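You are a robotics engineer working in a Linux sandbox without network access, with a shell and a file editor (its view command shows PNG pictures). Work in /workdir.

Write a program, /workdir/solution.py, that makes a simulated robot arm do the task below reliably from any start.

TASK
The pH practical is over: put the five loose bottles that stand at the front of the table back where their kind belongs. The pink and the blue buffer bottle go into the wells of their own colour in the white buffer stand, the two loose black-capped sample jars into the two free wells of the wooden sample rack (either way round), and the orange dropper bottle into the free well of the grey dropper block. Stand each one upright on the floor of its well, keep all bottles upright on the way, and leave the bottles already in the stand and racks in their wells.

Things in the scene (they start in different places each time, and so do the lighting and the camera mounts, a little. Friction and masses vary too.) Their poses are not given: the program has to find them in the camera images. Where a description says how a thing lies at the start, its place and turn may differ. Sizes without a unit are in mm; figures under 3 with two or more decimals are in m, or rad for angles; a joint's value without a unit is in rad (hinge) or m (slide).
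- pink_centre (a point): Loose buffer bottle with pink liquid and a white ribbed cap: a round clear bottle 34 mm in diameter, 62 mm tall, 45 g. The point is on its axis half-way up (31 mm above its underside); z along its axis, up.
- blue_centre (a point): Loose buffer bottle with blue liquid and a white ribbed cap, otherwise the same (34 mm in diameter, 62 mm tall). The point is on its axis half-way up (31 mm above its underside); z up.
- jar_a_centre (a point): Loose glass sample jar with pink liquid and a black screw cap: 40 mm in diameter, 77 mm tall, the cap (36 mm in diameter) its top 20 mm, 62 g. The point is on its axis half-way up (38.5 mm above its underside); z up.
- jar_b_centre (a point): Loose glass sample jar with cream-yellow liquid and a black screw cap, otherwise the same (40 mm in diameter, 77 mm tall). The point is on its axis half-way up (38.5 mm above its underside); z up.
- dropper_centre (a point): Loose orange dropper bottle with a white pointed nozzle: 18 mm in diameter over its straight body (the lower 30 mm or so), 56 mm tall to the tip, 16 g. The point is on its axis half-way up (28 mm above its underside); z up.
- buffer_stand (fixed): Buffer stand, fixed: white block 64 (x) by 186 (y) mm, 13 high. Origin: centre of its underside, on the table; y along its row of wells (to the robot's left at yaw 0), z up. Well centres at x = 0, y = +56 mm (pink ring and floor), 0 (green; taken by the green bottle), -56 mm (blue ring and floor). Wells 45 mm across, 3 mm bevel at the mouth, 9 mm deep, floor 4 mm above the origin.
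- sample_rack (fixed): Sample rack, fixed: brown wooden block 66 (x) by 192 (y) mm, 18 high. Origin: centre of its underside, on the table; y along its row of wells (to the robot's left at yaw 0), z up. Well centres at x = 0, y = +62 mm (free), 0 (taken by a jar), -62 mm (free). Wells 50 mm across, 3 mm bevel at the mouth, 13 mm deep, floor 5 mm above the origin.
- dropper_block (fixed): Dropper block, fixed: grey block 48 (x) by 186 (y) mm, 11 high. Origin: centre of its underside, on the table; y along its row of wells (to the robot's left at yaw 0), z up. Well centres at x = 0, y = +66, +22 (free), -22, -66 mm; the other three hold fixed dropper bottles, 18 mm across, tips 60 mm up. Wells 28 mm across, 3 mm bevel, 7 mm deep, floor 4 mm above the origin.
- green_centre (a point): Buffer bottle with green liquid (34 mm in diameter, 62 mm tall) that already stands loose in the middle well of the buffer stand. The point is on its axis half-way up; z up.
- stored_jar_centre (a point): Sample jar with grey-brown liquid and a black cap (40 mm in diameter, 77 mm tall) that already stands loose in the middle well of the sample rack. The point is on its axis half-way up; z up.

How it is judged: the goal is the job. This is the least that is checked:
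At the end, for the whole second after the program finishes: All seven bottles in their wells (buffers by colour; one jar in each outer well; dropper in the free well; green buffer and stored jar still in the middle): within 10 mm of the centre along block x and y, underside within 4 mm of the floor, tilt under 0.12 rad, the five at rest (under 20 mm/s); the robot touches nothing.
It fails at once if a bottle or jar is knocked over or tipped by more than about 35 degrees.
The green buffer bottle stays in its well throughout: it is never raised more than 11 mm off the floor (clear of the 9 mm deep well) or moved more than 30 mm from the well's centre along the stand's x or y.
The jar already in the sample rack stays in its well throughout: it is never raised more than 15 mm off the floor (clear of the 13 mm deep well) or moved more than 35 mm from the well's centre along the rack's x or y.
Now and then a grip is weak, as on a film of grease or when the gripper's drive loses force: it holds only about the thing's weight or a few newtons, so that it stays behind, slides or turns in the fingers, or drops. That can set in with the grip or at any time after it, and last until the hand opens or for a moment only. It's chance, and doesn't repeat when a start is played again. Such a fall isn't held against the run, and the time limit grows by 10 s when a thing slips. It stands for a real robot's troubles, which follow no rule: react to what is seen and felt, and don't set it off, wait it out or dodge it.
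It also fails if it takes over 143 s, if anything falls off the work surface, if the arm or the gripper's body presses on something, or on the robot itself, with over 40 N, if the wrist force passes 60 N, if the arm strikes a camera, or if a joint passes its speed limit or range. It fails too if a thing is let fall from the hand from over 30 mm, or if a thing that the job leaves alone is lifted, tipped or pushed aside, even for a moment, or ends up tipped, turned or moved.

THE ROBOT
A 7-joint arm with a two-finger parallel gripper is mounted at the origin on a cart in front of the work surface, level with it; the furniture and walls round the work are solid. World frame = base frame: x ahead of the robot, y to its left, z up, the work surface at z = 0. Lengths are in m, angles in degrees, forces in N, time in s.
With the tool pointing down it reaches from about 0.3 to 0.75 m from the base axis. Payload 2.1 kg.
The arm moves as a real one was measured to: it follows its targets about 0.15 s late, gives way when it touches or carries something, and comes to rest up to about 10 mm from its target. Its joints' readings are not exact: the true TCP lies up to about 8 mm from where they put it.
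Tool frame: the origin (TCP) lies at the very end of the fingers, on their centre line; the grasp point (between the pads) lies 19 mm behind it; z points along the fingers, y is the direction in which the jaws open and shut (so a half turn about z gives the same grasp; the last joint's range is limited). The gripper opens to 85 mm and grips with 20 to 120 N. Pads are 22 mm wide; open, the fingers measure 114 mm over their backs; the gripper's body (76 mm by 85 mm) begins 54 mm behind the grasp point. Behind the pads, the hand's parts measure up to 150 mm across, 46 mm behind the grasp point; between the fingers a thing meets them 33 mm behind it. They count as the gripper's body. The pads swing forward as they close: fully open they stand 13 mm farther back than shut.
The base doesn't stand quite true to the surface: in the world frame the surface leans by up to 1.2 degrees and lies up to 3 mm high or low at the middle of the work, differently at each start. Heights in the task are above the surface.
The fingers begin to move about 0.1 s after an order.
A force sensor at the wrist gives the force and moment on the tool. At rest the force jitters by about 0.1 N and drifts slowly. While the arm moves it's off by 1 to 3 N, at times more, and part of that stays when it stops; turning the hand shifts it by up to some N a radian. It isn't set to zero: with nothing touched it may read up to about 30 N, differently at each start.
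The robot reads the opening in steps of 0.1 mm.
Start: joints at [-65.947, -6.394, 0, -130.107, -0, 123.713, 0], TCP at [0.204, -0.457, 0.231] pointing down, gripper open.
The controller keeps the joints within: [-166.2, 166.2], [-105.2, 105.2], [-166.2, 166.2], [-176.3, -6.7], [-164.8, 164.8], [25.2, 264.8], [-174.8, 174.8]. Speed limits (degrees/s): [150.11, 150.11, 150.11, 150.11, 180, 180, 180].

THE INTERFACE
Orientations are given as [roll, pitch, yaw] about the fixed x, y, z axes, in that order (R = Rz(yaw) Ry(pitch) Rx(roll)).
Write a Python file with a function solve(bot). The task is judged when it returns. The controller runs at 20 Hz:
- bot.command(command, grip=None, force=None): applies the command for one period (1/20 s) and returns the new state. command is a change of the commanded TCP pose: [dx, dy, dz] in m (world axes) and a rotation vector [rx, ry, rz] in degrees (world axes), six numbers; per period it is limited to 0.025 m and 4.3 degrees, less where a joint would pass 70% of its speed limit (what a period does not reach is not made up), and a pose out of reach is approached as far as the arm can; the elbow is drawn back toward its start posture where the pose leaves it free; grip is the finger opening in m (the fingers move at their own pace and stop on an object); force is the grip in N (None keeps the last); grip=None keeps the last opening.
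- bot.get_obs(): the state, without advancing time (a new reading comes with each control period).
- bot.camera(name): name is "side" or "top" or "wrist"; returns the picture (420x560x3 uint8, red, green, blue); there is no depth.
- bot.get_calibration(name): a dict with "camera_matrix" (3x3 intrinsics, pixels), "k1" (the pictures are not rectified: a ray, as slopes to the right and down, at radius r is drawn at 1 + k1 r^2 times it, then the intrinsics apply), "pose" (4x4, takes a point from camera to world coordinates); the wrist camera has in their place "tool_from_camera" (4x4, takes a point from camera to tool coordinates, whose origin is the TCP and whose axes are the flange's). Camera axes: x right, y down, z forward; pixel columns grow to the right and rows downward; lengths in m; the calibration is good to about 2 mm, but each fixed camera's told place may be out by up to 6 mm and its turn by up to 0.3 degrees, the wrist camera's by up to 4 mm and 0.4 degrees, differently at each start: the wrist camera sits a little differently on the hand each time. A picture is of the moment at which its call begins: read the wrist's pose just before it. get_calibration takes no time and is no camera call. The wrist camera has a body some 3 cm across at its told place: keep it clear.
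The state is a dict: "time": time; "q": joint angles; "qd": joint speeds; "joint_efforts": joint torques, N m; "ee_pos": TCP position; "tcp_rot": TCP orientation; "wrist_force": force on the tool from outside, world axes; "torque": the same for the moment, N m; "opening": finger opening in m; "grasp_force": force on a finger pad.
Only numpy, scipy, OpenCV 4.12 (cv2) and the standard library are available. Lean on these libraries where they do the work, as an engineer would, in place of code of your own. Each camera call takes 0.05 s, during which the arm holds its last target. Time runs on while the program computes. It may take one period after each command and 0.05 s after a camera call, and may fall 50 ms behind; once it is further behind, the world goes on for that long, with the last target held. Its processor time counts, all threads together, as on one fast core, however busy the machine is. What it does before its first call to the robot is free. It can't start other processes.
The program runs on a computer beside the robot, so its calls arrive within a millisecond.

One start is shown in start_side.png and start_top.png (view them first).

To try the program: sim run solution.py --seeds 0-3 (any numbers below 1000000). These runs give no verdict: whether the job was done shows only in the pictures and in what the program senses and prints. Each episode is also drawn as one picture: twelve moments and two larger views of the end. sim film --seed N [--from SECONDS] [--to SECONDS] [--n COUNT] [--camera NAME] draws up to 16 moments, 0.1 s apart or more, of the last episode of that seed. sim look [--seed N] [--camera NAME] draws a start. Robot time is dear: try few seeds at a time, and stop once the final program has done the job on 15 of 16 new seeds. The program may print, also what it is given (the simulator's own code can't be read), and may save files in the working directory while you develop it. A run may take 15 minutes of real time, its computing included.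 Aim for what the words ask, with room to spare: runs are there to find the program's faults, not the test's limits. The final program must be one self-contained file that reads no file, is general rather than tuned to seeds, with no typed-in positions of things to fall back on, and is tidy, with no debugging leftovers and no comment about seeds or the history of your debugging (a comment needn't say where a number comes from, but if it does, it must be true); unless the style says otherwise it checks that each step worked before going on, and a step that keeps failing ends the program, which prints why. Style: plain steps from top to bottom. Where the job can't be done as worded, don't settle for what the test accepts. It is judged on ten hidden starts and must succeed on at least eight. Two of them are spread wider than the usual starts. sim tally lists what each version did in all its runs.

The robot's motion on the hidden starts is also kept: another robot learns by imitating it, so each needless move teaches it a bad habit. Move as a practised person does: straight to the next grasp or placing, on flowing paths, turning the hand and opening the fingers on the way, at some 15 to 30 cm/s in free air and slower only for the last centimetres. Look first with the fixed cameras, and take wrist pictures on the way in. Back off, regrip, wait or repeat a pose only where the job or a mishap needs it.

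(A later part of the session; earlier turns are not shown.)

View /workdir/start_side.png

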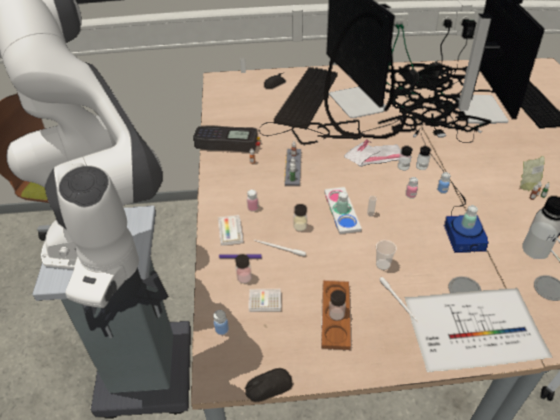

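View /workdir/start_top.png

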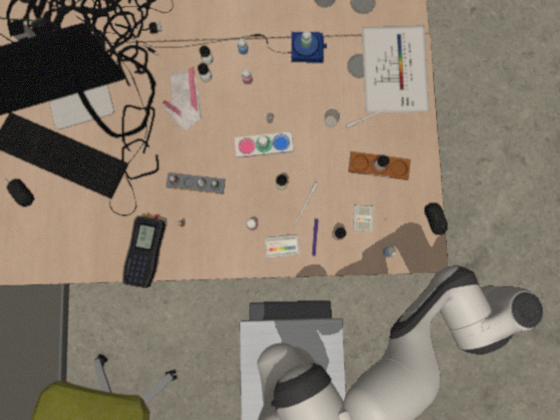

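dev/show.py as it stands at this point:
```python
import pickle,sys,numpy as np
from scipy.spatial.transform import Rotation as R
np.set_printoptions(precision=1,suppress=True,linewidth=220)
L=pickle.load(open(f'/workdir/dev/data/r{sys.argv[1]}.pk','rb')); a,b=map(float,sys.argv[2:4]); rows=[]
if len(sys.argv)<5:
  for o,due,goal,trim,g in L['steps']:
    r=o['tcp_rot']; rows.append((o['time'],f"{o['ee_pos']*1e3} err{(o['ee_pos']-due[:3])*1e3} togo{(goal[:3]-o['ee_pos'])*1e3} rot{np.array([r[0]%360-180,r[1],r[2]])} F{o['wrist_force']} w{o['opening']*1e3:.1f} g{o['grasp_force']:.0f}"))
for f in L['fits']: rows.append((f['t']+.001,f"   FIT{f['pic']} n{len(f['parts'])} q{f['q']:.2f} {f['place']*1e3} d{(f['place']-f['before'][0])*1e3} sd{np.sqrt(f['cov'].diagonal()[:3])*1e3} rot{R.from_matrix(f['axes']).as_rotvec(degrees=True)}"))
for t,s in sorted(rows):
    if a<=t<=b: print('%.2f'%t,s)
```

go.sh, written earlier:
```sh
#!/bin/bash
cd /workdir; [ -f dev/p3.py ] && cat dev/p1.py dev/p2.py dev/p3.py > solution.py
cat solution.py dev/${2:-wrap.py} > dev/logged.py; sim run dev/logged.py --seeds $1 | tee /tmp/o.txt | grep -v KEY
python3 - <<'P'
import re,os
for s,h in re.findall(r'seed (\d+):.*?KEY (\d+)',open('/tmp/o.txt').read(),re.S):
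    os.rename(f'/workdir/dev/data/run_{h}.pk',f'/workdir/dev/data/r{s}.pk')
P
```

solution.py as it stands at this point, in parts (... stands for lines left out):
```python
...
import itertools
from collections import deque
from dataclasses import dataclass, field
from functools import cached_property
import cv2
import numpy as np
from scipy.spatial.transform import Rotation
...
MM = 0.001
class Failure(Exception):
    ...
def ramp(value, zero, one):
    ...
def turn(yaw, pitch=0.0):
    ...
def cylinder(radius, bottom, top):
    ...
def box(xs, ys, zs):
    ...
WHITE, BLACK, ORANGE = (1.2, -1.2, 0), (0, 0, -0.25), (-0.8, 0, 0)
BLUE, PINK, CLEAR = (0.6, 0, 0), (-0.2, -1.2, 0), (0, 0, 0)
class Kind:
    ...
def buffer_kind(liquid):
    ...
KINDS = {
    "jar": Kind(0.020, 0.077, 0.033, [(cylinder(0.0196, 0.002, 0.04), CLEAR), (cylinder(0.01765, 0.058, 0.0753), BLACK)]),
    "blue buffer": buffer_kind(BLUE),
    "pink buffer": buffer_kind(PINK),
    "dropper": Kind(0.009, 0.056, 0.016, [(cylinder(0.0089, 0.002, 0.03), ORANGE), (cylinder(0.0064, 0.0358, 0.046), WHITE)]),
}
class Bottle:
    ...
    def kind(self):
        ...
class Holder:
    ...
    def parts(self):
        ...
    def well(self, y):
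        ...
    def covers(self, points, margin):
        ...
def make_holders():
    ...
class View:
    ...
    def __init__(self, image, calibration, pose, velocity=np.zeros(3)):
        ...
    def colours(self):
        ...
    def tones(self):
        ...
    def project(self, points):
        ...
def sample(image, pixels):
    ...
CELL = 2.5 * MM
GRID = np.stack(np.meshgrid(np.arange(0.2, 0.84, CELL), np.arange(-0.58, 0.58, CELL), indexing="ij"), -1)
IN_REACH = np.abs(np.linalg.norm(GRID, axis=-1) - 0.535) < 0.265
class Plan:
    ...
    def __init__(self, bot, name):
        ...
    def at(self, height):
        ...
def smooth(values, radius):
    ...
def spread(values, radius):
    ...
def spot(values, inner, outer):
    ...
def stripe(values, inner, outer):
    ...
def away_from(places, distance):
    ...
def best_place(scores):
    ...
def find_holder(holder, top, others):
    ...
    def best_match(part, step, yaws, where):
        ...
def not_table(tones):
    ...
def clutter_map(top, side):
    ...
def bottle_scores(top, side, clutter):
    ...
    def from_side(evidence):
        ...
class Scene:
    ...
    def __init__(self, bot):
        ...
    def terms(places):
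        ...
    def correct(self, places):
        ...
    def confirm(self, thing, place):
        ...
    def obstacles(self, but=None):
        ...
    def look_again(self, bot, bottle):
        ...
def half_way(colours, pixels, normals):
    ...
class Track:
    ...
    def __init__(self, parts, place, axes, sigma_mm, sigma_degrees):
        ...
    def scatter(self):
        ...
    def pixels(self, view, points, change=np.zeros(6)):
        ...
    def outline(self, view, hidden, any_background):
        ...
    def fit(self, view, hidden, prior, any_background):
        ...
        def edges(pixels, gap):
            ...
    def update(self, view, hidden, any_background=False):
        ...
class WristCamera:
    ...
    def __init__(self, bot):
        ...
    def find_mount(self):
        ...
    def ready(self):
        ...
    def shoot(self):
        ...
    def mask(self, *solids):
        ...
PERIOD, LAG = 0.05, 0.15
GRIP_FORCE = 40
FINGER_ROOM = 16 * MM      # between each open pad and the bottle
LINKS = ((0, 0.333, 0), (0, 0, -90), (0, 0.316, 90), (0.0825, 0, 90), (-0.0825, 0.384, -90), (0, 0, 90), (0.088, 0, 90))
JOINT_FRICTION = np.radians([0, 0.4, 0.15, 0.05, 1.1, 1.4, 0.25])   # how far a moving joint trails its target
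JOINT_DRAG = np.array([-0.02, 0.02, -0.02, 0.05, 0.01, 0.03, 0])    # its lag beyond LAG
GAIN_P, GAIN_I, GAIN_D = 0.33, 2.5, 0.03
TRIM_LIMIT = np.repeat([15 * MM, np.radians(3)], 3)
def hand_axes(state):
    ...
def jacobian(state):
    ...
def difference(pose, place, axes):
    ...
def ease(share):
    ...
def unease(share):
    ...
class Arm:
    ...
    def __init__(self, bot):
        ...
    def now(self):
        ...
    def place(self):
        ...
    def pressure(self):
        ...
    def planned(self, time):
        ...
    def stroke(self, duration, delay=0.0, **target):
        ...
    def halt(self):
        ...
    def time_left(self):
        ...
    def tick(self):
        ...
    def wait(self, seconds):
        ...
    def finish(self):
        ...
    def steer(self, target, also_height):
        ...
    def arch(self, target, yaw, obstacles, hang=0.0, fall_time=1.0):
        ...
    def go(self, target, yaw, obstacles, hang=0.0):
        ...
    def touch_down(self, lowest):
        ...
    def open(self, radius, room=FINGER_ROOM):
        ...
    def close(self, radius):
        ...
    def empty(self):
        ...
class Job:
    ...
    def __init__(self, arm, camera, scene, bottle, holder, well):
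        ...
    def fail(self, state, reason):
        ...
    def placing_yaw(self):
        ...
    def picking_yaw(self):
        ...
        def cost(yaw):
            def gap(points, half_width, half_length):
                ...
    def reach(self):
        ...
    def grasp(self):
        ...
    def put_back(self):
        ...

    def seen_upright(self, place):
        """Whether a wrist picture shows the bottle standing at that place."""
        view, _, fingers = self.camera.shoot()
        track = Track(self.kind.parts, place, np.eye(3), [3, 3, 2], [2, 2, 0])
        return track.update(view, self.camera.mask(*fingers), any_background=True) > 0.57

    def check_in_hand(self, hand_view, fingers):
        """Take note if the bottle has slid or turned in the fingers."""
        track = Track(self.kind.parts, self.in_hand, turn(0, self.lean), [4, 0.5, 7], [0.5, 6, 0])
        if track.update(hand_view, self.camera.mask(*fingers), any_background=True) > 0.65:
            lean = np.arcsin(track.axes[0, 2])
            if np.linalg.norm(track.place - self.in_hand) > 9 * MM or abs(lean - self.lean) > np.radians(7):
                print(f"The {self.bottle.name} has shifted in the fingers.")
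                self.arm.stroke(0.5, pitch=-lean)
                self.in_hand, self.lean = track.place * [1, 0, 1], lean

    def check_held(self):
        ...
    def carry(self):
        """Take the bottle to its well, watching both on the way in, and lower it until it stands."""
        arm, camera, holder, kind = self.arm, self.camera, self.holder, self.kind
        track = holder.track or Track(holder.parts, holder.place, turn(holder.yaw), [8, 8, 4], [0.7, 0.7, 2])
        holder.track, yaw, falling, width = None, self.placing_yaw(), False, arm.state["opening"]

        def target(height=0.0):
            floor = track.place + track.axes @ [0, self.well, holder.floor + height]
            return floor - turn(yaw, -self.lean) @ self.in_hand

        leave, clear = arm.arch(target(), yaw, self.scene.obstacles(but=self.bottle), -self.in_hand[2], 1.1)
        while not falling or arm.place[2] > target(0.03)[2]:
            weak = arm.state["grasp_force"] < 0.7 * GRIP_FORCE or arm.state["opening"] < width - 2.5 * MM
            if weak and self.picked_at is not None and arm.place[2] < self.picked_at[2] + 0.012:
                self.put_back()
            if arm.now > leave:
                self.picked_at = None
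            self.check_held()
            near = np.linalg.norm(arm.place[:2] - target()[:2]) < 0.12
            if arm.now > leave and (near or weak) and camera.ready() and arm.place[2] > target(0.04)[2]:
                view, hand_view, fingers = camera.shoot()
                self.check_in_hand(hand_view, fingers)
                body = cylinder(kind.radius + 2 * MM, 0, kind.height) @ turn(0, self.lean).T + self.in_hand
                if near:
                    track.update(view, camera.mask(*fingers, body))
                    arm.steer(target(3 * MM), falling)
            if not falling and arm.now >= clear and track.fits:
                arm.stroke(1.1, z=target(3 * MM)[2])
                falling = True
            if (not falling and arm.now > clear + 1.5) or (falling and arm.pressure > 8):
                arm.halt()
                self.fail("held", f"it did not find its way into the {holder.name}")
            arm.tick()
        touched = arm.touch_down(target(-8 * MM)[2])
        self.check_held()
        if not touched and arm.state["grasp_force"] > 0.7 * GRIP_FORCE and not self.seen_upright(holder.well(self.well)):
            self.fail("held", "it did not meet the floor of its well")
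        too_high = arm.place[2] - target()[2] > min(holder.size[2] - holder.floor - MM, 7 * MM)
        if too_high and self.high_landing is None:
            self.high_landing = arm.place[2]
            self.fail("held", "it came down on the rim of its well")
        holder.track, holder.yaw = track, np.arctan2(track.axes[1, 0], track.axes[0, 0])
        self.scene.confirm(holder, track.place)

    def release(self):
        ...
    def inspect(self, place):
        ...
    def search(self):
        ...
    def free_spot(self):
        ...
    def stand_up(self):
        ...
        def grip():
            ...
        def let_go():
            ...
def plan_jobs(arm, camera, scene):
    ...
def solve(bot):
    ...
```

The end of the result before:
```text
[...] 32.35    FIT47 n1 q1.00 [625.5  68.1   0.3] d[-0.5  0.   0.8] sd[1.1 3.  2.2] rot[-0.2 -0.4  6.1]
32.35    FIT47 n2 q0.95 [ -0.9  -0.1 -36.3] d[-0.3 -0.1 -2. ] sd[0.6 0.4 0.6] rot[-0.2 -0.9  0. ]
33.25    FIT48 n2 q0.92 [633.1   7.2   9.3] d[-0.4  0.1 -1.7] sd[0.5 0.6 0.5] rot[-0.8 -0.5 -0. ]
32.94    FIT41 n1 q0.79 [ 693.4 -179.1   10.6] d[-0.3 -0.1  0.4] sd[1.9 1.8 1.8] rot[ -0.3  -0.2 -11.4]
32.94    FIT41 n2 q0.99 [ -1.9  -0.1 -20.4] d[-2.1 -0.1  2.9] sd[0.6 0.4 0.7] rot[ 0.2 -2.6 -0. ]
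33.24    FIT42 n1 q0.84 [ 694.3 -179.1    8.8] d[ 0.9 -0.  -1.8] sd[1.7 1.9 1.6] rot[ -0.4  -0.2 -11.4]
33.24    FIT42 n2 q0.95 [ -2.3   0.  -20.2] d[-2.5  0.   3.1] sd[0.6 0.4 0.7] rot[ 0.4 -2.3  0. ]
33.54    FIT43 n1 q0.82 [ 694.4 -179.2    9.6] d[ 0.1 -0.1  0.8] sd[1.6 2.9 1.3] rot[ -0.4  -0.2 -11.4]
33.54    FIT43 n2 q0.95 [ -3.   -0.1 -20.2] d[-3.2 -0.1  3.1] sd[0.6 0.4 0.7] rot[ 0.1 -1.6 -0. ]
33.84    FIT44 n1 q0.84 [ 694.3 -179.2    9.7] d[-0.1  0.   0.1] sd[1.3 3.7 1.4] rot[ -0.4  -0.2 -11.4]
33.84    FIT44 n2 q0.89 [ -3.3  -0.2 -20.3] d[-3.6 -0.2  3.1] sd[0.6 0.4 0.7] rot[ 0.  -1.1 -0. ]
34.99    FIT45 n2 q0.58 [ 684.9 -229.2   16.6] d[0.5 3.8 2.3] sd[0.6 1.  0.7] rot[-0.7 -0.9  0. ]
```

```bash
cd /workdir/dev; cat vis.py; python3 vis.py 107 39 40 17; cp /tmp/v.png /tmp/v1.png; python3 vis.py 15 44 45 46 47;cp /tmp/v.png /tmp/v2.png; python3 vis.py 14 44 45
```

View /tmp/v1.png

View /tmp/v2.png

```text
import sys,pickle; sys.path.insert(0,'/workdir')
from solution import *
L=pickle.load(open(f'/workdir/dev/data/r{sys.argv[1]}.pk','rb')); ims=[]
for k in map(int,sys.argv[2:]):
    im=L['pics'][k][2].copy()
    for f in L['fits']:
        if f['pic']!=k: continue
        v=View(im,L['cal']['wrist'],f['pose']); t=Track(f['parts'],f['place'],f['axes'],[0]*3,[0]*3); t.axes=f['axes']
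        for c in cv2.findContours(f['hidden'],cv2.RETR_LIST,1)[0]: cv2.drawContours(im,[c],-1,(255,255,0))
        for u in t.pixels(v,t.outline(v,f['hidden'],True)[0]): cv2.circle(im,tuple(np.round(u).astype(int)),1,(0,255,0) if f['q'] else (255,0,0),-1)
    cv2.putText(im,f"{k} t={L['pics'][k][1]['time']:.2f}",(5,20),0,.6,(255,255,255),2); ims.append(im)
while len(ims)%3: ims.append(im*0)
cv2.imwrite('/tmp/v.png',np.vstack([np.hstack(ims[i:i+3]) for i in range(0,len(ims),3)])[...,::-1])
```

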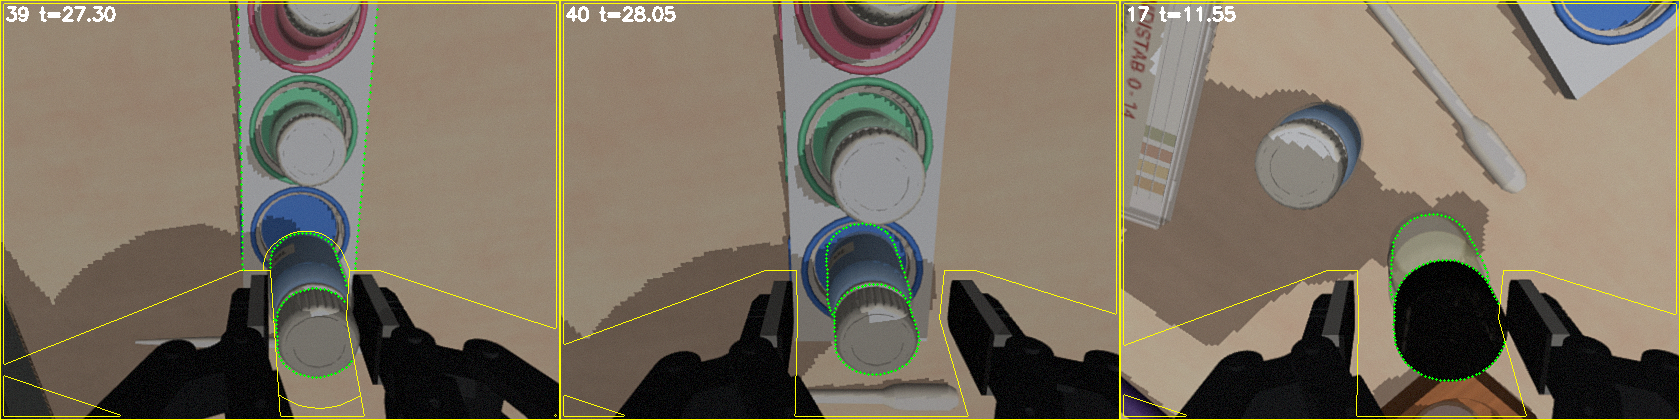

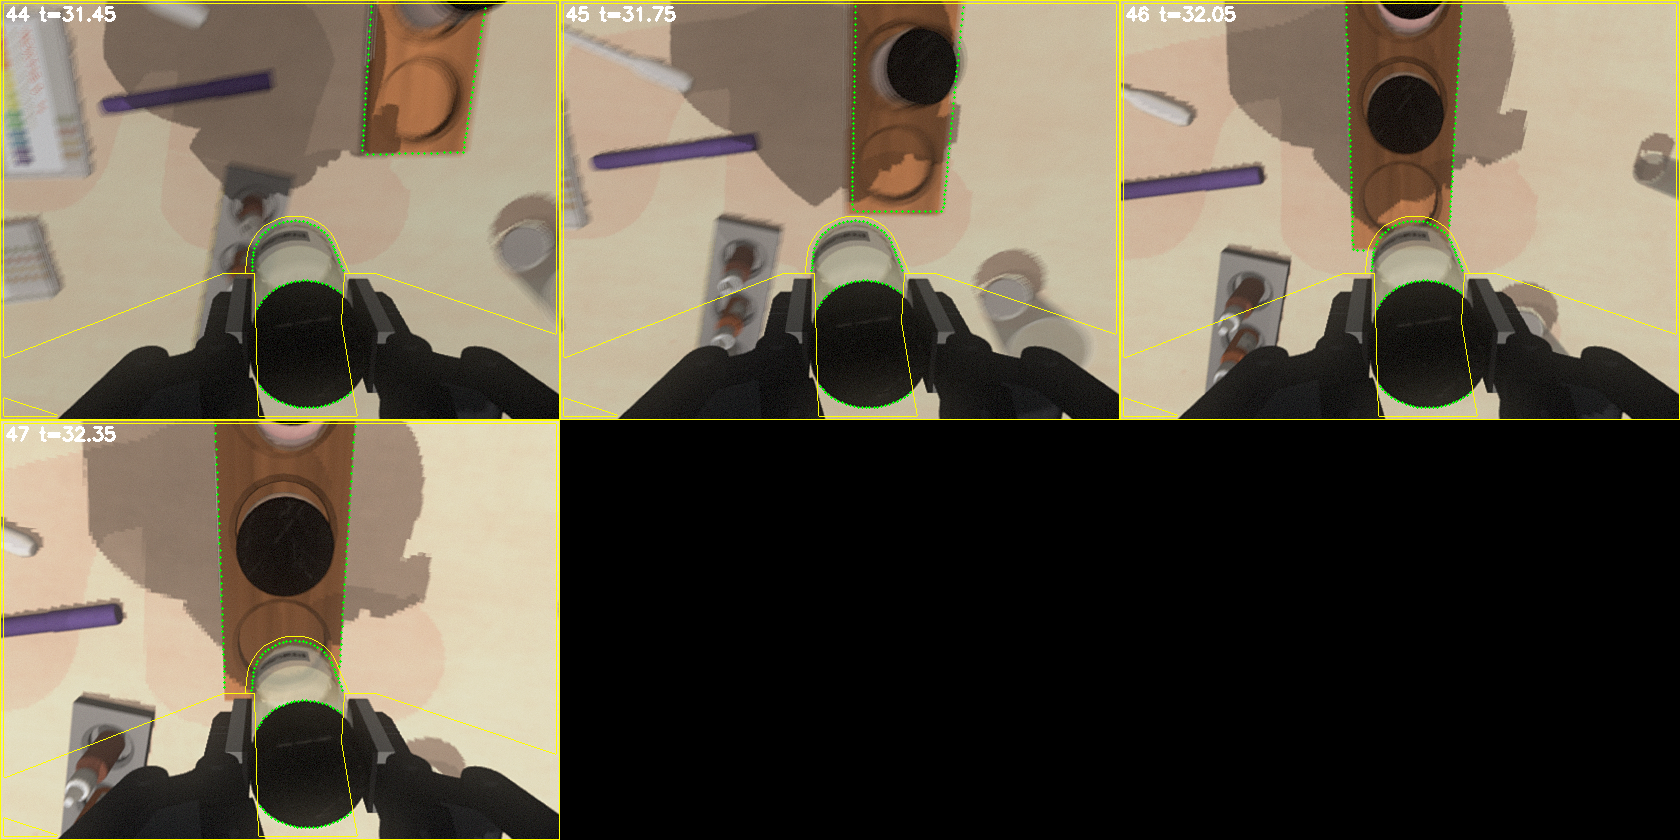

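```bash
cd /workdir/dev; cat > t14.py <<'E'
import sys,pickle; sys.path.insert(0,'/workdir')
from solution import *
np.set_printoptions(precision=0,suppress=True,linewidth=200)
S={};E={}
for fn in [f'set1/r{s}' for s in (6,7,9,10,12,13,15)]+[f'data/r{s}' for s in (14,15,107)]:
    L=pickle.load(open(f'/workdir/dev/{fn}.pk','rb'));F=L['fits'][1:]
    for i,f in enumerate(F):
        P=f['parts']
        if len(P)==1: continue
        r=P[0][0][0,0];c=P[0][-1];n='jar' if r>.019 else 'dropper' if r<.01 else 'blue buffer' if c[0]>0 else 'pink buffer'
        v=View(L['pics'][f['pic']][2],L['cal']['wrist'],f['pose']);p=f['before'][0]
        if p[0]>.2 and len(F[i-1]['parts'])==1 and f['t']-F[i-1]['t']<1.6 and L['pics'][f['pic']][1]['ee_pos'][2]<.07:
            g=F[i-5] if len(F[i-5]['parts'])==1 else F[i-3];w=View(L['pics'][g['pic']][2],L['cal']['wrist'],g['pose'])
            for m,parts in (('all',KINDS[n].parts),('cap',KINDS[n].parts[1:])):
                t=Track(parts,p,np.eye(3),[3,3,2],[2,2,0]);S.setdefault((n,m),[]).append(t.fit(v,f['hidden'],t.covariance,True)[2]*100)
                E.setdefault((n,m),[]).append(t.fit(w,g['hidden'],t.covariance,True)[2]*100)
for n in sorted(S): print(n,'full',np.sort(S[n]),'empty',np.sort(E[n])[-6:])
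E
python3 t14.py
```

```text
('blue buffer', 'all') full [58. 58. 76. 76. 77. 78. 78. 79. 79. 84.] empty [ 0.  0. 31. 35. 37. 38.]
('blue buffer', 'cap') full [ 71.  80.  83.  88.  91.  93.  96.  96.  97. 100.] empty [ 0.  0.  0.  0.  0. 39.]
('dropper', 'all') full [76. 77. 78. 79. 81. 84. 84. 84. 89.] empty [ 0.  0. 28. 30. 46. 49.]
('dropper', 'cap') full [50. 60. 68. 70. 72. 75. 80. 82. 85.] empty [0. 0. 0. 0. 0. 0.]
('jar', 'all') full [72. 72. 77. 79. 87. 89. 89. 92. 92. 93. 93. 94. 94. 95. 95. 95. 96. 97. 97.] empty [24. 27. 45. 45. 49. 73.]
('jar', 'cap') full [ 82.  86.  93.  98.  99.  99.  99. 100. 100. 100. 100. 100. 100. 100. 100. 100. 100. 100. 100.] empty [ 0.  0.  0.  0.  0. 54.]
('pink buffer', 'all') full [66. 67. 68. 70. 72. 72. 72. 75. 75. 77.] empty [28. 31. 31. 32. 38. 41.]
('pink buffer', 'cap') full [77. 78. 83. 84. 85. 86. 86. 89. 93. 95.] empty [ 0.  0.  0.  0.  0. 48.]
```

```bash
cd /workdir; python3 - <<'E'
s=open('solution.py').read()
s=s.replace('''shows the bottle standing at that place."""''','''shows the bottle's cap where it is if the bottle stands at that place."""''')
s=s.replace("Track(self.kind.parts, place, np.eye(3), [3, 3, 2], [2, 2, 0])","Track(self.kind.parts[1:], place, np.eye(3), [3, 3, 2], [2, 2, 0])")
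s=s.replace("any_background=True) > 0.57\n","any_background=True) > 0\n")
s=s.replace("def check_in_hand(self, hand_view, fingers):","def check_in_hand(self, hand_view, fingers, tolerance):")
s=s.replace("self.in_hand) > 9 * MM or","self.in_hand) > tolerance or")
s=s.replace("self.check_in_hand(hand_view, fingers)","self.check_in_hand(hand_view, fingers, 4 * MM if slipped else 9 * MM)")
s=s.replace('''        holder.track, yaw, falling, width = None, self.placing_yaw(), False, arm.state["opening"]
''','''        holder.track, yaw, width = None, self.placing_yaw(), arm.state["opening"]
        falling = slipped = False
''')
s=s.replace('''            if weak and self.picked_at is not None''','''            slipped |= weak
            if weak and self.picked_at is not None''')
open('solution.py','w').write(s)
E
dev/go.sh 100-105 | grep -v -e drawn -e printed
```

```text
seed 100: ran (39.23 s, 0.53 s of it while the program computed)
  peaks (forces smoothed over 0.04 s; joint_speed as a share of its limit): {'wrist_N': 8.4, 'joint_speed': 0.39}
    8.3 jar off [ 0.9 -0.8  2.9] sd 1.4 q 0.98
    16.6 pink buffer off [ 1.3 -0.6 -1.3] sd 1.4 q 0.64
    22.5 blue buffer off [ 0.1 -0.2 -3.5] sd 3.7 q 0.86
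    29.6 dropper off [1.4 0.4 2.2] sd 1.2 q 0.53
    The jar has shifted in the fingers.
    36.5 jar off [0.5 0.6 3.4] sd 1.4 q 0.99
    All five bottles stand in their wells.
    end t=37.8
seed 101: ran (40.13 s, 0.98 s of it while the program computed)
  peaks (forces smoothed over 0.04 s; joint_speed as a share of its limit): {'wrist_N': 7.89, 'joint_speed': 0.35}
    8.7 pink buffer off [ 1.7 -0.6 -1. ] sd 1.3 q 0.88
    16.6 jar off [1.1 0.1 1.9] sd 1.3 q 1.00
    23.5 blue buffer off [1.8 0.1 0.1] sd 2.5 q 0.95
    29.0 dropper off [-0.6 -0.3 -1.5] sd 1.2 q 0.53
    37.3 jar off [1.2 0.7 1.5] sd 1.4 q 1.00
    All five bottles stand in their wells.
    end t=38.6
seed 102: ran (37.98 s, 0.83 s of it while the program computed)
  peaks (forces smoothed over 0.04 s; joint_speed as a share of its limit): {'wrist_N': 10.16, 'joint_speed': 0.39}
    7.2 pink buffer off [ 0.1 -0.4 -1.7] sd 1.1 q 0.63
    13.9 dropper off [0.2 0.6 1.9] sd 1.6 q 0.78
    20.1 jar off [ 0.9 -0.3  0.9] sd 1.3 q 0.99
    26.5 jar off [-0.  -1.5  1.8] sd 2.4 q 0.99
    35.2 blue buffer off [ 1.1 -0.3 -1.9] sd 3.3 q 0.72
    All five bottles stand in their wells.
    end t=36.5
seed 103: ran (39.34 s, 0.79 s of it while the program computed)
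  peaks (forces smoothed over 0.04 s; joint_speed as a share of its limit): {'wrist_N': 12.73, 'joint_speed': 0.43}
    8.6 jar off [ 1.6 -0.9  1. ] sd 1.4 q 1.00
    14.4 jar off [ 0.8 -0.4  0.7] sd 2.2 q 0.99
    22.3 pink buffer off [ 0.5  0.9 -1.7] sd 1.5 q 0.81
    27.5 s, dropper: it came down on the rim of its well.
    29.8 dropper off [-0.7 -0.   7. ] sd 0.7 q 0.65
    36.6 blue buffer off [-0.7 -0.2 -0.2] sd 3.5 q 0.84
    All five bottles stand in their wells.
    end t=37.9
seed 104: ran (37.08 s, 0.88 s of it while the program computed)
  peaks (forces smoothed over 0.04 s; joint_speed as a share of its limit): {'wrist_N': 7.95, 'joint_speed': 0.4}
    5.0 s, jar: the grip went weak.
    8.1 jar off [1.  0.5 0.1] sd 1.1 q 0.99
    14.4 pink buffer off [ 0.4  0.9 -2.3] sd 1.3 q 0.93
    21.4 dropper off [0.6 0.5 1.8] sd 1.8 q 0.53
    27.8 blue buffer off [0.8 0.3 0.3] sd 2.1 q 0.97
    34.3 jar off [1.  0.1 0.5] sd 2.2 q 1.00
    All five bottles stand in their wells.
    end t=35.7
seed 105: ran (37.78 s, 0.82 s of it while the program computed)
  peaks (forces smoothed over 0.04 s; joint_speed as a share of its limit): {'wrist_N': 7.13, 'joint_speed': 0.43}
    8.7 jar off [-0.5  0.4 -2.2] sd 1.3 q 0.99
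    15.6 pink buffer off [ 0.9 -0.3  0.5] sd 1.1 q 0.84
    21.0 blue buffer off [ 0.7 -0.5 -0.4] sd 2.4 q 0.81
    27.4 jar off [ 0.3 -0.2 -0.5] sd 2.4 q 0.99
    35.0 dropper off [ 0.7 -0.2 -2. ] sd 1.2 q 0.85
    All five bottles stand in their wells.
    end t=36.4
6 run
```

```bash
cd /workdir/dev; python3 show.py 103 25.5 30 | cut -c1-150;  python3 show.py 103 22 30 f; python3 show.py 100 32.5 37 f; python3 show.py 100 32.5 35 | grep -v FIT | awk '{print $1,$(NF-1),$NF}' | tr '\n' ';'
```

```text
25.54 [490.4 -99.9  22.3] err[ 0.9 -0.5 -0.8] togo[62.7 60.2 88.5] rot[   0.2   -0.2 -117.1] F[ 2.1 -0.5  9.9] w16.1 g39
25.59 [489.5 -99.7  22.6] err[-0.1 -0.3 -3.1] togo[63.7 60.  88.2] rot[  -0.1   -0.3 -117. ] F[ 1.8 -0.3  8.4] w16.1 g39
25.64 [488.9 -99.6  24.1] err[-0.6 -0.3 -5.4] togo[64.2 59.9 86.8] rot[  -0.3   -0.3 -117. ] F[ 1.1 -0.6  8. ] w16.1 g39
25.69 [489.3 -99.6  27.6] err[-0.3 -0.3 -6.8] togo[63.9 60.  83.3] rot[  -0.4   -0.4 -116.9] F[ 1.2 -0.7  6.8] w16.1 g39
25.74 [490.4 -99.9  33.5] err[ 0.9 -0.5 -7. ] togo[62.7 60.2 77.3] rot[  -0.4   -0.3 -116.8] F[ 1.1 -0.8  7.7] w16.1 g39
25.79 [ 492.  -100.1   41.9] err[ 2.5 -0.8 -5.6] togo[61.2 60.4 69. ] rot[  -0.3   -0.3 -116.8] F[ 2.5 -0.3  8.4] w16.1 g39
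25.84 [ 493.2 -100.3   52. ] err[ 3.6 -1.  -3.2] togo[60.  60.6 58.9] rot[  -0.2   -0.2 -116.8] F[ 1.8 -0.1  8.6] w16.1 g39
25.89 [ 493.6 -100.3   63. ] err[ 4.  -1.  -0.1] togo[59.6 60.7 47.8] rot[  -0.2   -0.2 -116.8] F[ 2.5 -1.   8.7] w16.1 g39
25.94 [ 493.4 -100.2   74.2] err[ 3.8 -0.9  2.9] togo[59.8 60.6 36.6] rot[  -0.1   -0.1 -116.7] F[1.8 0.1 8.9] w16.1 g39
25.94    FIT32 n1 q0.80 [552.7 -45.8   2.9] d[-0.5 16.3 -0.2] sd[2.1 2.4 3.3] rot[-0.  -0.  -1.5]
25.94    FIT32 n2 q0.76 [ -0.7   0.  -19.8] d[-1.1  0.  -2. ] sd[1.6 0.4 3.5] rot[0.1 1.6 0. ]
26.04 [492.8 -99.2  94. ] err[ 2.1 -0.9  7.3] togo[60.5 75.8 16.9] rot[  -0.    -0.  -116.3] F[ 1.2 -0.1 10.7] w16.1 g39
26.09 [492.7 -98.  101. ] err[ 0.7 -1.3  7.6] togo[60.5 74.6  9.9] rot[   0.1    0.1 -116. ] F[ 0.4 -0.8  9.1] w16.1 g39
26.14 [493.6 -96.1 106.3] err[-0.4 -1.9  7.2] togo[59.6 72.6  4.6] rot[   0.2    0.1 -115.2] F[ 0.1 -0.2  9.9] w16.1 g39
26.19 [495.5 -92.6 109.9] err[-1.3 -2.4  6.3] togo[57.8 69.2  1. ] rot[   0.3    0.2 -114.1] F[ 0.5 -1.1 11.3] w16.1 g39
26.24 [497.6 -87.3 111.5] err[-2.8 -2.5  4.8] togo[55.7 63.9 -0.7] rot[   0.2    0.2 -112.7] F[ 1.2 -1.4  9.6] w16.1 g39
26.24    FIT33 n1 q0.94 [552.1 -63.2   3.2] d[ -0.6 -17.4   0.3] sd[1.4 3.4 1.6] rot[-0.2 -0.  -1.6]
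26.24    FIT33 n2 q0.69 [ -2.   -0.1 -16.6] d[-2.4 -0.1  1.1] sd[1.5 0.4 3.3] rot[ 0.1  0.9 -0. ]
26.34 [504.  -71.2 111.7] err[-5.5 -0.   1.5] togo[48.7 30.4 -0.8] rot[   0.     0.3 -109.3] F[2.2 0.3 8.5] w16.1 g39
26.39 [508.1 -62.8 111.1] err[-6.5  1.4  0.4] togo[44.6 22.  -0.3] rot[   0.     0.4 -107.8] F[1.  0.4 7.8] w16.1 g39
26.44 [514.  -54.8 111.1] err[-6.   3.2  0.3] togo[ 38.7  14.  -83.3] rot[   0.1    0.5 -105.8] F[0.7 0.1 8.8] w16.1 g39
26.49 [521.7 -47.1 111.9] err[-3.7  5.9  1.2] togo[ 31.1   6.3 -84.1] rot[   0.3    0.7 -103.1] F[1.8 1.4 9.2] w16.1 g39
26.54 [529.4 -41.5 112.8] err[-1.2  7.9  2.5] togo[ 23.3   0.7 -84.9] rot[   0.5    0.7 -100.4] F[1.2 2.1 8.8] w16.1 g39
26.54    FIT34 n1 q0.99 [552.1 -62.9   3.1] d[-0.   0.4 -0.1] sd[1.6 1.9 1.4] rot[-0.2 -0.  -1.5]
26.54    FIT34 n2 q0.69 [ -1.4  -0.1 -17.9] d[-1.8 -0.1 -0.1] sd[1.7 0.4 3.8] rot[0.1 1.1 0. ]
26.64 [543.3 -39.2 111.9] err[3.3 6.5 3.9] togo[  9.4  -1.2 -84.2] rot[  0.9   0.6 -95.9] F[2.1 1.9 9.4] w16.1 g39
26.69 [548.  -40.7 109.9] err[4.1 3.9 3.9] togo[  4.7   0.3 -82.2] rot[  0.9   0.5 -94.4] F[2.3 1.4 9.8] w16.1 g39
26.74 [550.6 -42.1 106.4] err[3.6 1.6 3.1] togo[  2.1   1.6 -78.7] rot[  0.8   0.4 -92.9] F[ 2.4 -0.  10.5] w16.1 g39
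26.79 [551.3 -42.3 101.2] err[1.9 0.5 1.4] togo[  1.4   1.9 -73.5] rot[  0.4   0.4 -91.6] F[ 1.4  0.6 10. ] w16.1 g39
26.84 [550.9 -42.   94.8] err[-0.1  0.  -1. ] togo[  1.8   1.6 -67. ] rot[ -0.    0.4 -90.6] F[ 1.8 -0.2  9.5] w16.1 g39
26.84    FIT35 n1 q0.95 [552.  -62.5   3.1] d[-0.1  0.3 -0. ] sd[1.1 1.2 1.5] rot[-0.2 -0.1 -1.5]
26.84    FIT35 n2 q0.83 [ -1.2   0.  -18.6] d[-1.6  0.  -0.8] sd[1.3 0.4 2.9] rot[0.1 1.2 0. ]
26.94 [549.8 -41.4  80.8] err[-2.7 -0.6 -5.3] togo[  2.8   1.3 -53. ] rot[ -0.5   0.4 -89.9] F[2.1 0.2 7.9] w16.1 g39
26.99 [550.  -41.3  75.1] err[-2.7 -0.8 -5.5] togo[  2.6   1.2 -47.4] rot[ -0.5   0.4 -89.8] F[ 1.6 -0.2  8.4] w16.1 g39
27.04 [550.7 -41.2  70.3] err[-2.  -0.7 -4.7] togo[  1.8   1.1 -42.6] rot[ -0.4   0.4 -89.6] F[ 2.2 -0.1  8.3] w17.6 g7
27.09 [551.4 -41.1  65.7] err[-1.3 -0.7 -3.6] togo[  1.1   1.  -37.9] rot[ -0.3   0.3 -89.5] F[2.1 0.1 8.8] w17.8 g2
27.14 [551.8 -40.8  60.9] err[-0.9 -0.4 -2.6] togo[  0.8   0.7 -33.1] rot[ -0.2   0.3 -89.4] F[2.  0.2 9.3] w18.0 g1
27.19 [551.9 -40.4  55.9] err[-0.7 -0.1 -2. ] togo[  0.6   0.3 -28.1] rot[ -0.2   0.3 -89.4] F[ 1.8 -0.4  9.3] w15.7 g39
27.24 [551.8 -39.9  50.6] err[-0.8  0.3 -1.9] togo[  0.7  -0.2 -22.8] rot[ -0.2   0.4 -89.3] F[ 1.4 -0.9  8.8] w15.7 g39
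27.29 [551.9 -39.5  45.5] err[-0.7  0.7 -2. ] togo[  0.7  -0.6 -18.7] rot[ -0.2   0.4 -89.3] F[ 2.  -0.   9.3] w15.7 g39
27.34 [551.9 -39.2  40.6] err[-0.6  1.  -2.1] togo[  0.6  -0.9 -14.9] rot[ -0.2   0.4 -89.2] F[ 2.2 -0.2  8.2] w15.7 g39
27.39 [552.1 -39.1  36.4] err[-0.5  1.  -2.2] togo[  0.5  -1.  -11.6] rot[ -0.1   0.5 -89.2] F[1.5 0.1 8.1] w15.7 g39
27.44 [552.2 -39.2  32.8] err[-0.4  1.  -2. ] togo[ 0.4 -0.9 -9. ] rot[ -0.1   0.5 -89.2] F[ 1.6 -0.1  8.4] w15.7 g39
27.49 [552.7 -39.3  31.4] err[ 0.2  0.8 -0.1] togo[-0.2 -0.8 -8.6] rot[ -0.    0.4 -89.2] F[-4.6  0.4 17.6] w15.7 g40
27.54 [553.1 -39.4  31.6] err[0.5 0.7 0.2] togo[ 0.1 -0.3 79.2] rot[  0.    0.4 -89.2] F[-1.6  0.3 14. ] w15.7 g40
27.59 [553.1 -39.3  31.6] err[ 0.5  0.8 -0. ] togo[ 0.1 -0.4 79.2] rot[  0.    0.4 -89.2] F[-1.6  0.3 14.5] w15.7 g40
27.64 [553.  -39.2  31.8] err[ 0.4  1.  -0.7] togo[ 0.2 -0.5 79.1] rot[ -0.    0.3 -89.2] F[ 0.9 -0.1  9.2] w15.7 g39
27.69 [553.1 -39.1  32.3] err[ 0.5  1.  -1.8] togo[ 0.1 -0.6 78.6] rot[ -0.1   0.3 -89.3] F[ 1.4 -0.   8.1] w15.7 g39
27.74 [553.6 -39.1  33.7] err[ 0.9  1.  -3. ] togo[-0.4 -0.6 77.2] rot[ -0.1   0.3 -89.4] F[ 1.7 -0.2  7.1] w15.7 g39
27.79 [554.5 -39.3  36.6] err[ 1.8  0.7 -3.8] togo[-1.3 -0.4 74.3] rot[ -0.1   0.3 -89.5] F[ 1.8 -0.1  7.1] w15.7 g39
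27.84 [555.6 -39.5  41.5] err[ 2.8  0.4 -3.9] togo[-2.4 -0.1 69.3] rot[ -0.1   0.3 -89.6] F[1.5 0.4 7.3] w15.7 g39
27.89 [556.7 -39.7  48.4] err[ 3.8  0.2 -3.2] togo[-3.5  0.1 62.5] rot[ -0.1   0.2 -89.6] F[ 2.5 -1.2  7.3] w15.7 g39
27.94 [557.5 -40.   57. ] err[ 4.5 -0.2 -1.5] togo[-4.3  0.3 53.8] rot[ -0.    0.1 -89.7] F[ 1.8 -0.4  7.4] w15.7 g39
27.99 [557.7 -40.2  66.7] err[ 4.7 -0.4  0.8] togo[-4.6  0.5 44.1] rot[ -0.    0.  -89.7] F[ 2.1 -0.2  8.1] w15.7 g39
27.99    FIT36 n1 q0.95 [551.7 -61.5   2.8] d[-1.4  0.5 -0.3] sd[2.  2.  3.2] rot[-0.1 -0.  -1.6]
27.99    FIT36 n2 q0.00 [  0.4  -0.  -17.8] d[0. 0. 0.] sd[4.  0.5 7. ] rot[0. 0. 0.]
28.09 [556.8 -40.4  86.5] err[ 3.7 -0.7  5.3] togo[-4.5  1.2 24.3] rot[  0.   -0.2 -89.7] F[ 2.2 -1.   9.3] w15.7 g39
28.14 [556.2 -40.4  94.6] err[ 3.  -0.8  6.3] togo[-3.8  1.3 16.2] rot[ -0.   -0.3 -89.7] F[1.7 0.2 9.9] w15.7 g39
28.19 [555.4 -40.6 101.1] err[ 2.3 -0.9  6.4] togo[-3.1  1.4  9.8] rot[ -0.   -0.3 -89.7] F[ 1.7 -0.2  9.5] w15.7 g39
28.24 [554.7 -40.7 106.1] err[ 1.7 -1.2  6. ] togo[-2.4  1.6  4.7] rot[ -0.1  -0.4 -89.7] F[ 1.8 -0.5 10.1] w15.7 g39
28.29 [554.1 -41.  109.6] err[ 1.1 -1.4  5.2] togo[-1.7  1.8  1.3] rot[ -0.1  -0.4 -89.7] F[ 1.9 -0.4  9.5] w15.7 g39
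28.29    FIT37 n1 q0.94 [551.7 -62.2   2.9] d[-0.  -0.7  0.1] sd[0.8 0.7 1.7] rot[-0.1 -0.  -1.6]
28.29    FIT37 n2 q0.79 [ -0.5  -0.  -23.1] d[-0.9 -0.  -5.4] sd[1.5 0.4 3.2] rot[-0.   0.8  0. ]
28.39 [553.5 -41.1 111.6] err[ 0.8 -1.8  2.3] togo[ -1.2   1.3 -84.1] rot[ -0.1  -0.5 -89.7] F[ 2.  -0.4  9. ] w15.7 g39
28.44 [552.8 -41.1 111.1] err[ 0.3 -1.8  0.9] togo[ -0.5   1.3 -83.5] rot[ -0.2  -0.5 -89.7] F[ 1.7 -0.2  8.5] w15.7 g39
28.49 [552.  -40.9 110.4] err[-0.4 -1.7  0.2] togo[  0.3   1.1 -82.8] rot[ -0.2  -0.5 -89.7] F[ 1.9 -0.1  8.7] w15.7 g39
28.54 [551.6 -40.8 109.7] err[-0.8 -1.5  0.3] togo[  0.7   1.  -82.2] rot[ -0.2  -0.5 -89.7] F[ 2.1 -0.2  9. ] w15.7 g39
28.59 [551.4 -40.7 108.7] err[-0.9 -1.4  0.7] togo[  0.9   0.9 -81.2] rot[ -0.2  -0.5 -89.7] F[ 1.9 -0.2  9.1] w15.7 g39
28.59    FIT38 n1 q0.92 [551.8 -62.3   2.4] d[ 0.1 -0.1 -0.5] sd[0.5 0.5 1.3] rot[-0.2 -0.  -1.6]
28.59    FIT38 n2 q0.71 [ -2.2  -0.3 -19.6] d[-2.5 -0.3 -1.8] sd[1.6 0.4 3.4] rot[0.1 0.3 0. ]
28.69 [550.9 -40.9 104.3] err[-1.4 -1.4  1. ] togo[  1.5   1.  -77.3] rot[ -0.   -0.5 -89.7] F[1.7 0.3 8.9] w15.7 g39
28.74 [550.6 -41.1 101.1] err[-1.7 -1.4  1.3] togo[  1.9   1.2 -74. ] rot[ -0.   -0.5 -89.7] F[ 1.4 -0.1  9.6] w15.7 g39
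28.79 [550.3 -41.2  96.9] err[-2.1 -1.4  1.2] togo[  2.2   1.3 -69.8] rot[ -0.1  -0.4 -89.7] F[ 1.6  0.1 10.3] w15.7 g39
28.84 [549.9 -41.2  91.4] err[-2.4 -1.4  0.3] togo[  2.5   1.3 -64.3] rot[ -0.1  -0.4 -89.8] F[ 2.1 -0.1  9.9] w15.7 g39
28.89 [549.8 -41.1  85. ] err[-2.5 -1.3 -0.9] togo[  2.6   1.2 -57.9] rot[ -0.1  -0.4 -89.8] F[ 1.8 -0.9  9. ] w15.7 g39
28.89    FIT39 n1 q0.94 [551.8 -62.3   2.8] d[-0.1  0.1  0.4] sd[0.7 0.7 1.3] rot[-0.6 -0.  -1.6]
28.89    FIT39 n2 q0.79 [ -2.3  -0.4 -19. ] d[-2.7 -0.4 -1.2] sd[1.5 0.4 3.2] rot[0.1 0.2 0. ]
28.99 [550.2 -40.7  71.4] err[-2.2 -0.8 -3.3] togo[  2.2   0.9 -44.1] rot[ -0.1  -0.3 -89.8] F[ 1.5 -0.4  8.4] w15.7 g39
29.04 [550.5 -40.6  65.5] err[-1.9 -0.7 -3.4] togo[  1.9   0.8 -38.1] rot[ -0.1  -0.2 -89.8] F[ 2.  -0.1  8.4] w15.7 g39
29.09 [550.8 -40.5  60.1] err[-1.6 -0.6 -2.9] togo[  1.6   0.7 -32.8] rot[ -0.1  -0.2 -89.8] F[2.4 0.3 8.5] w15.7 g39
29.14 [551.  -40.4  54.9] err[-1.4 -0.5 -2.4] togo[  1.3   0.6 -27.6] rot[ -0.   -0.2 -89.8] F[ 1.9 -0.5  8.5] w15.7 g39
29.19 [551.2 -40.3  49.9] err[-1.2 -0.4 -2.1] togo[  1.2   0.5 -22.6] rot[  0.   -0.1 -89.8] F[ 1.6 -0.5  8.6] w15.7 g39
29.24 [551.2 -40.3  45. ] err[-1.2 -0.4 -1.9] togo[  1.2   0.5 -18.7] rot[  0.   -0.1 -89.8] F[ 1.2 -1.   9.2] w15.7 g39
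29.29 [551.1 -40.1  40.4] err[-1.3 -0.3 -1.8] togo[  1.2   0.3 -15.1] rot[  0.   -0.1 -89.8] F[1.5 0.1 8.5] w15.7 g39
29.34 [551.1 -40.   36.3] err[-1.3 -0.2 -1.7] togo[  1.3   0.2 -12. ] rot[  0.1  -0.1 -89.8] F[ 1.3 -0.4  8.3] w15.7 g39
29.39 [551.1 -39.9  32.9] err[-1.3 -0.  -1.4] togo[ 1.3  0.1 -9.6] rot[  0.1  -0.  -89.8] F[ 1.6 -0.4  8.3] w15.7 g39
29.44 [551.6 -39.9  31.3] err[-0.8 -0.1  0.3] togo[ 0.8  0.1 -9. ] rot[  0.2  -0.  -89.8] F[-5.  -0.  19.7] w15.7 g40
29.49 [551.9 -39.9  31.5] err[-0.5 -0.1  0.2] togo[ 0.5  0.1 -0.2] rot[  0.2  -0.  -89.8] F[-1.9  0.2 15. ] w15.7 g40
29.54 [551.9 -39.9  31.6] err[-0.5 -0.1  0.2] togo[ 0.5  0.1 -0.2] rot[  0.2  -0.  -89.8] F[-1.8  0.1 15.3] w15.7 g40
29.59 [552.1 -39.8  31.6] err[-0.3 -0.   0.3] togo[ 0.3  0.  -0.3] rot[  0.2  -0.  -89.8] F[ 1.3 -0.1  8.8] w21.7 g0
29.64 [552.5 -39.7  31.9] err[0.1 0.1 0.5] togo[-0.1 -0.1 -0.5] rot[  0.3   0.  -89.9] F[ 1.4 -0.4  9. ] w29.0 g0
29.69 [552.9 -39.7  32.1] err[0.5 0.1 0.8] togo[-0.5 -0.1 -0.8] rot[  0.3   0.  -89.9] F[ 1.5 -0.3  9.4] w36.4 g0
29.74 [553.3 -39.7  32.4] err[0.9 0.1 1.1] togo[-0.9 -0.1 -1.1] rot[  0.3   0.  -89.9] F[ 1.8 -0.3  9.4] w43.9 g0
29.74    FIT40 n1 q0.65 [550.8 -38.4  11.4] d[-0.8  1.8 -2.2] sd[1.2 1.5 1.4] rot[-0.8 -0.6  0. ]
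29.84 [553.5 -39.8  32.5] err[1.1 0.  1.2] togo[-163.  -257.1   67. ] rot[  0.4   0.  -90. ] F[ 1.4 -0.2  9. ] w46.0 g0
29.89 [553.4 -39.8  32.5] err[ 1.1 -0.   0.9] togo[-163.  -257.    67.1] rot[  0.4   0.  -90. ] F[ 1.5 -0.4  9.1] w46.0 g0
29.94 [552.9 -39.7  32.4] err[ 0.6  0.1 -0.1] togo[-162.5 -257.1   67.2] rot[  0.2   0.  -90. ] F[ 1.5 -0.5  9.1] w46.0 g0
29.99 [552.2 -39.6  32.5] err[-0.1  0.3 -1.6] togo[-161.8 -257.3   67.1] rot[  0.    0.1 -90.1] F[ 1.1 -0.6  8.2] w46.0 g0
22.24    FIT28 n1 q0.81 [ 614.2 -316.6    9.3] d[0.1 1.4 2.6] sd[1.2 1.6 0.8] rot[-2.5 -0.4  0. ]
23.64    FIT29 n2 q0.83 [ 489.6 -100.3    4. ] d[ 4.7 -0.5  1.4] sd[3.9 5.  2.9] rot[-0.1 -0.4  0. ]
23.94    FIT30 n2 q0.87 [ 489.8 -100.3    4.3] d[ 0.2 -0.   0.4] sd[2.3 3.6 2.5] rot[-0.1 -0.7 -0. ]
24.24    FIT31 n2 q0.93 [489.5 -99.3   4.6] d[-0.2  1.   0.2] sd[1.5 1.8 2.3] rot[-0.2 -0.9 -0. ]
25.94    FIT32 n1 q0.80 [552.7 -45.8   2.9] d[-0.5 16.3 -0.2] sd[2.1 2.4 3.3] rot[-0.  -0.  -1.5]
25.94    FIT32 n2 q0.76 [ -0.7   0.  -19.8] d[-1.1  0.  -2. ] sd[1.6 0.4 3.5] rot[0.1 1.6 0. ]
26.24    FIT33 n1 q0.94 [552.1 -63.2   3.2] d[ -0.6 -17.4   0.3] sd[1.4 3.4 1.6] rot[-0.2 -0.  -1.6]
26.24    FIT33 n2 q0.69 [ -2.   -0.1 -16.6] d[-2.4 -0.1  1.1] sd[1.5 0.4 3.3] rot[ 0.1  0.9 -0. ]
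26.54    FIT34 n1 q0.99 [552.1 -62.9   3.1] d[-0.   0.4 -0.1] sd[1.6 1.9 1.4] rot[-0.2 -0.  -1.5]
26.54    FIT34 n2 q0.69 [ -1.4  -0.1 -17.9] d[-1.8 -0.1 -0.1] sd[1.7 0.4 3.8] rot[0.1 1.1 0. ]
26.84    FIT35 n1 q0.95 [552.  -62.5   3.1] d[-0.1  0.3 -0. ] sd[1.1 1.2 1.5] rot[-0.2 -0.1 -1.5]
26.84    FIT35 n2 q0.83 [ -1.2   0.  -18.6] d[-1.6  0.  -0.8] sd[1.3 0.4 2.9] rot[0.1 1.2 0. ]
27.99    FIT36 n1 q0.95 [551.7 -61.5   2.8] d[-1.4  0.5 -0.3] sd[2.  2.  3.2] rot[-0.1 -0.  -1.6]
27.99    FIT36 n2 q0.00 [  0.4  -0.  -17.8] d[0. 0. 0.] sd[4.  0.5 7. ] rot[0. 0. 0.]
28.29    FIT37 n1 q0.94 [551.7 -62.2   2.9] d[-0.  -0.7  0.1] sd[0.8 0.7 1.7] rot[-0.1 -0.  -1.6]
28.29    FIT37 n2 q0.79 [ -0.5  -0.  -23.1] d[-0.9 -0.  -5.4] sd[1.5 0.4 3.2] rot[-0.   0.8  0. ]
28.59    FIT38 n1 q0.92 [551.8 -62.3   2.4] d[ 0.1 -0.1 -0.5] sd[0.5 0.5 1.3] rot[-0.2 -0.  -1.6]
28.59    FIT38 n2 q0.71 [ -2.2  -0.3 -19.6] d[-2.5 -0.3 -1.8] sd[1.6 0.4 3.4] rot[0.1 0.3 0. ]
28.89    FIT39 n1 q0.94 [551.8 -62.3   2.8] d[-0.1  0.1  0.4] sd[0.7 0.7 1.3] rot[-0.6 -0.  -1.6]
28.89    FIT39 n2 q0.79 [ -2.3  -0.4 -19. ] d[-2.7 -0.4 -1.2] sd[1.5 0.4 3.2] rot[0.1 0.2 0. ]
29.74    FIT40 n1 q0.65 [550.8 -38.4  11.4] d[-0.8  1.8 -2.2] sd[1.2 1.5 1.4] rot[-0.8 -0.6  0. ]
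34.63    FIT44 n1 q0.82 [688.2  62.  -11.4] d[  8.5  -3.5 -11.2] sd[2.5 1.9 2.5] rot[  0.1  -0.2 -10.3]
34.63    FIT44 n2 q0.74 [  1.9   0.2 -30.5] d[2.7 0.2 4.1] sd[0.6 0.4 0.7] rot[ 0.4 -4.7  0. ]
34.93    FIT45 n1 q0.64 [688.4  61.9 -13. ] d[ 0.2 -0.2 -1.6] sd[2.3 1.8 2.1] rot[  0.   -0.3 -10.4]
34.93    FIT45 n2 q0.77 [  1.7   0.1 -30. ] d[-0.2  0.1  0.5] sd[0.6 0.4 0.7] rot[ 0.3 -4.7 -0. ]
35.23    FIT46 n1 q0.88 [681.4  66.7  -0.9] d[-7.   4.8 12.2] sd[1.9 1.8 1.9] rot[ -0.   -0.4 -10.4]
35.23    FIT46 n2 q0.79 [  1.2   0.1 -30.1] d[-0.7  0.1  0.4] sd[0.6 0.4 0.7] rot[ 0.3 -4.2 -0. ]
35.53    FIT47 n1 q0.93 [679.8  65.9  -0. ] d[-1.6 -0.8  0.8] sd[1.3 1.4 1.7] rot[ -0.2  -0.4 -10.4]
35.53    FIT47 n2 q0.83 [  1.1   0.2 -30.1] d[-0.8  0.2  0.4] sd[0.6 0.4 0.7] rot[ 0.5 -4.2 -0. ]
36.43    FIT48 n1 q0.99 [669.9   7.2   7.4] d[ 0.9  1.7 -1.1] sd[1.1 1.6 0.6] rot[-1.4 -0.5  0. ]
32.53 w72.0 g0;32.58 w66.2 g0;32.63 w59.1 g0;32.68 w51.6 g0;32.73 w44.0 g0;32.78 w37.8 g39;32.83 w37.8 g40;32.88 w37.8 g40;32.93 w37.8 g40;32.98 w37.8 g41;33.03 w37.8 g41;33.08 w37.8 g40;33.13 w37.8 g40;33.18 w37.8 g40;33.23 w37.8 g40;33.28 w37.8 g40;33.33 w37.8 g40;33.38 w38.7 g11;33.43 w39.0 g5;33.48 w37.4 g44;33.53 w37.4 g44;33.58 w37.4 g44;33.63 w37.4 g44;33.68 w37.4 g44;33.73 w37.4 g44;33.78 w37.4 g44;33.83 w37.4 g44;33.88 w37.4 g44;33.93 w37.4 g44;33.98 w37.4 g44;34.03 w37.4 g44;34.08 w37.4 g44;34.13 w37.4 g44;34.18 w37.4 g44;34.23 w37.4 g44;34.28 w37.4 g44;34.33 w37.4 g44;34.38 w37.4 g44;34.43 w37.4 g44;34.48 w37.4 g44;34.53 w37.4 g44;34.58 w37.4 g44;34.63 w37.4 g44;34.73 w37.4 g44;34.78 w37.4 g44;34.83 w37.4 g44;34.88 w37.4 g44;34.93 w37.4 g44;
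```

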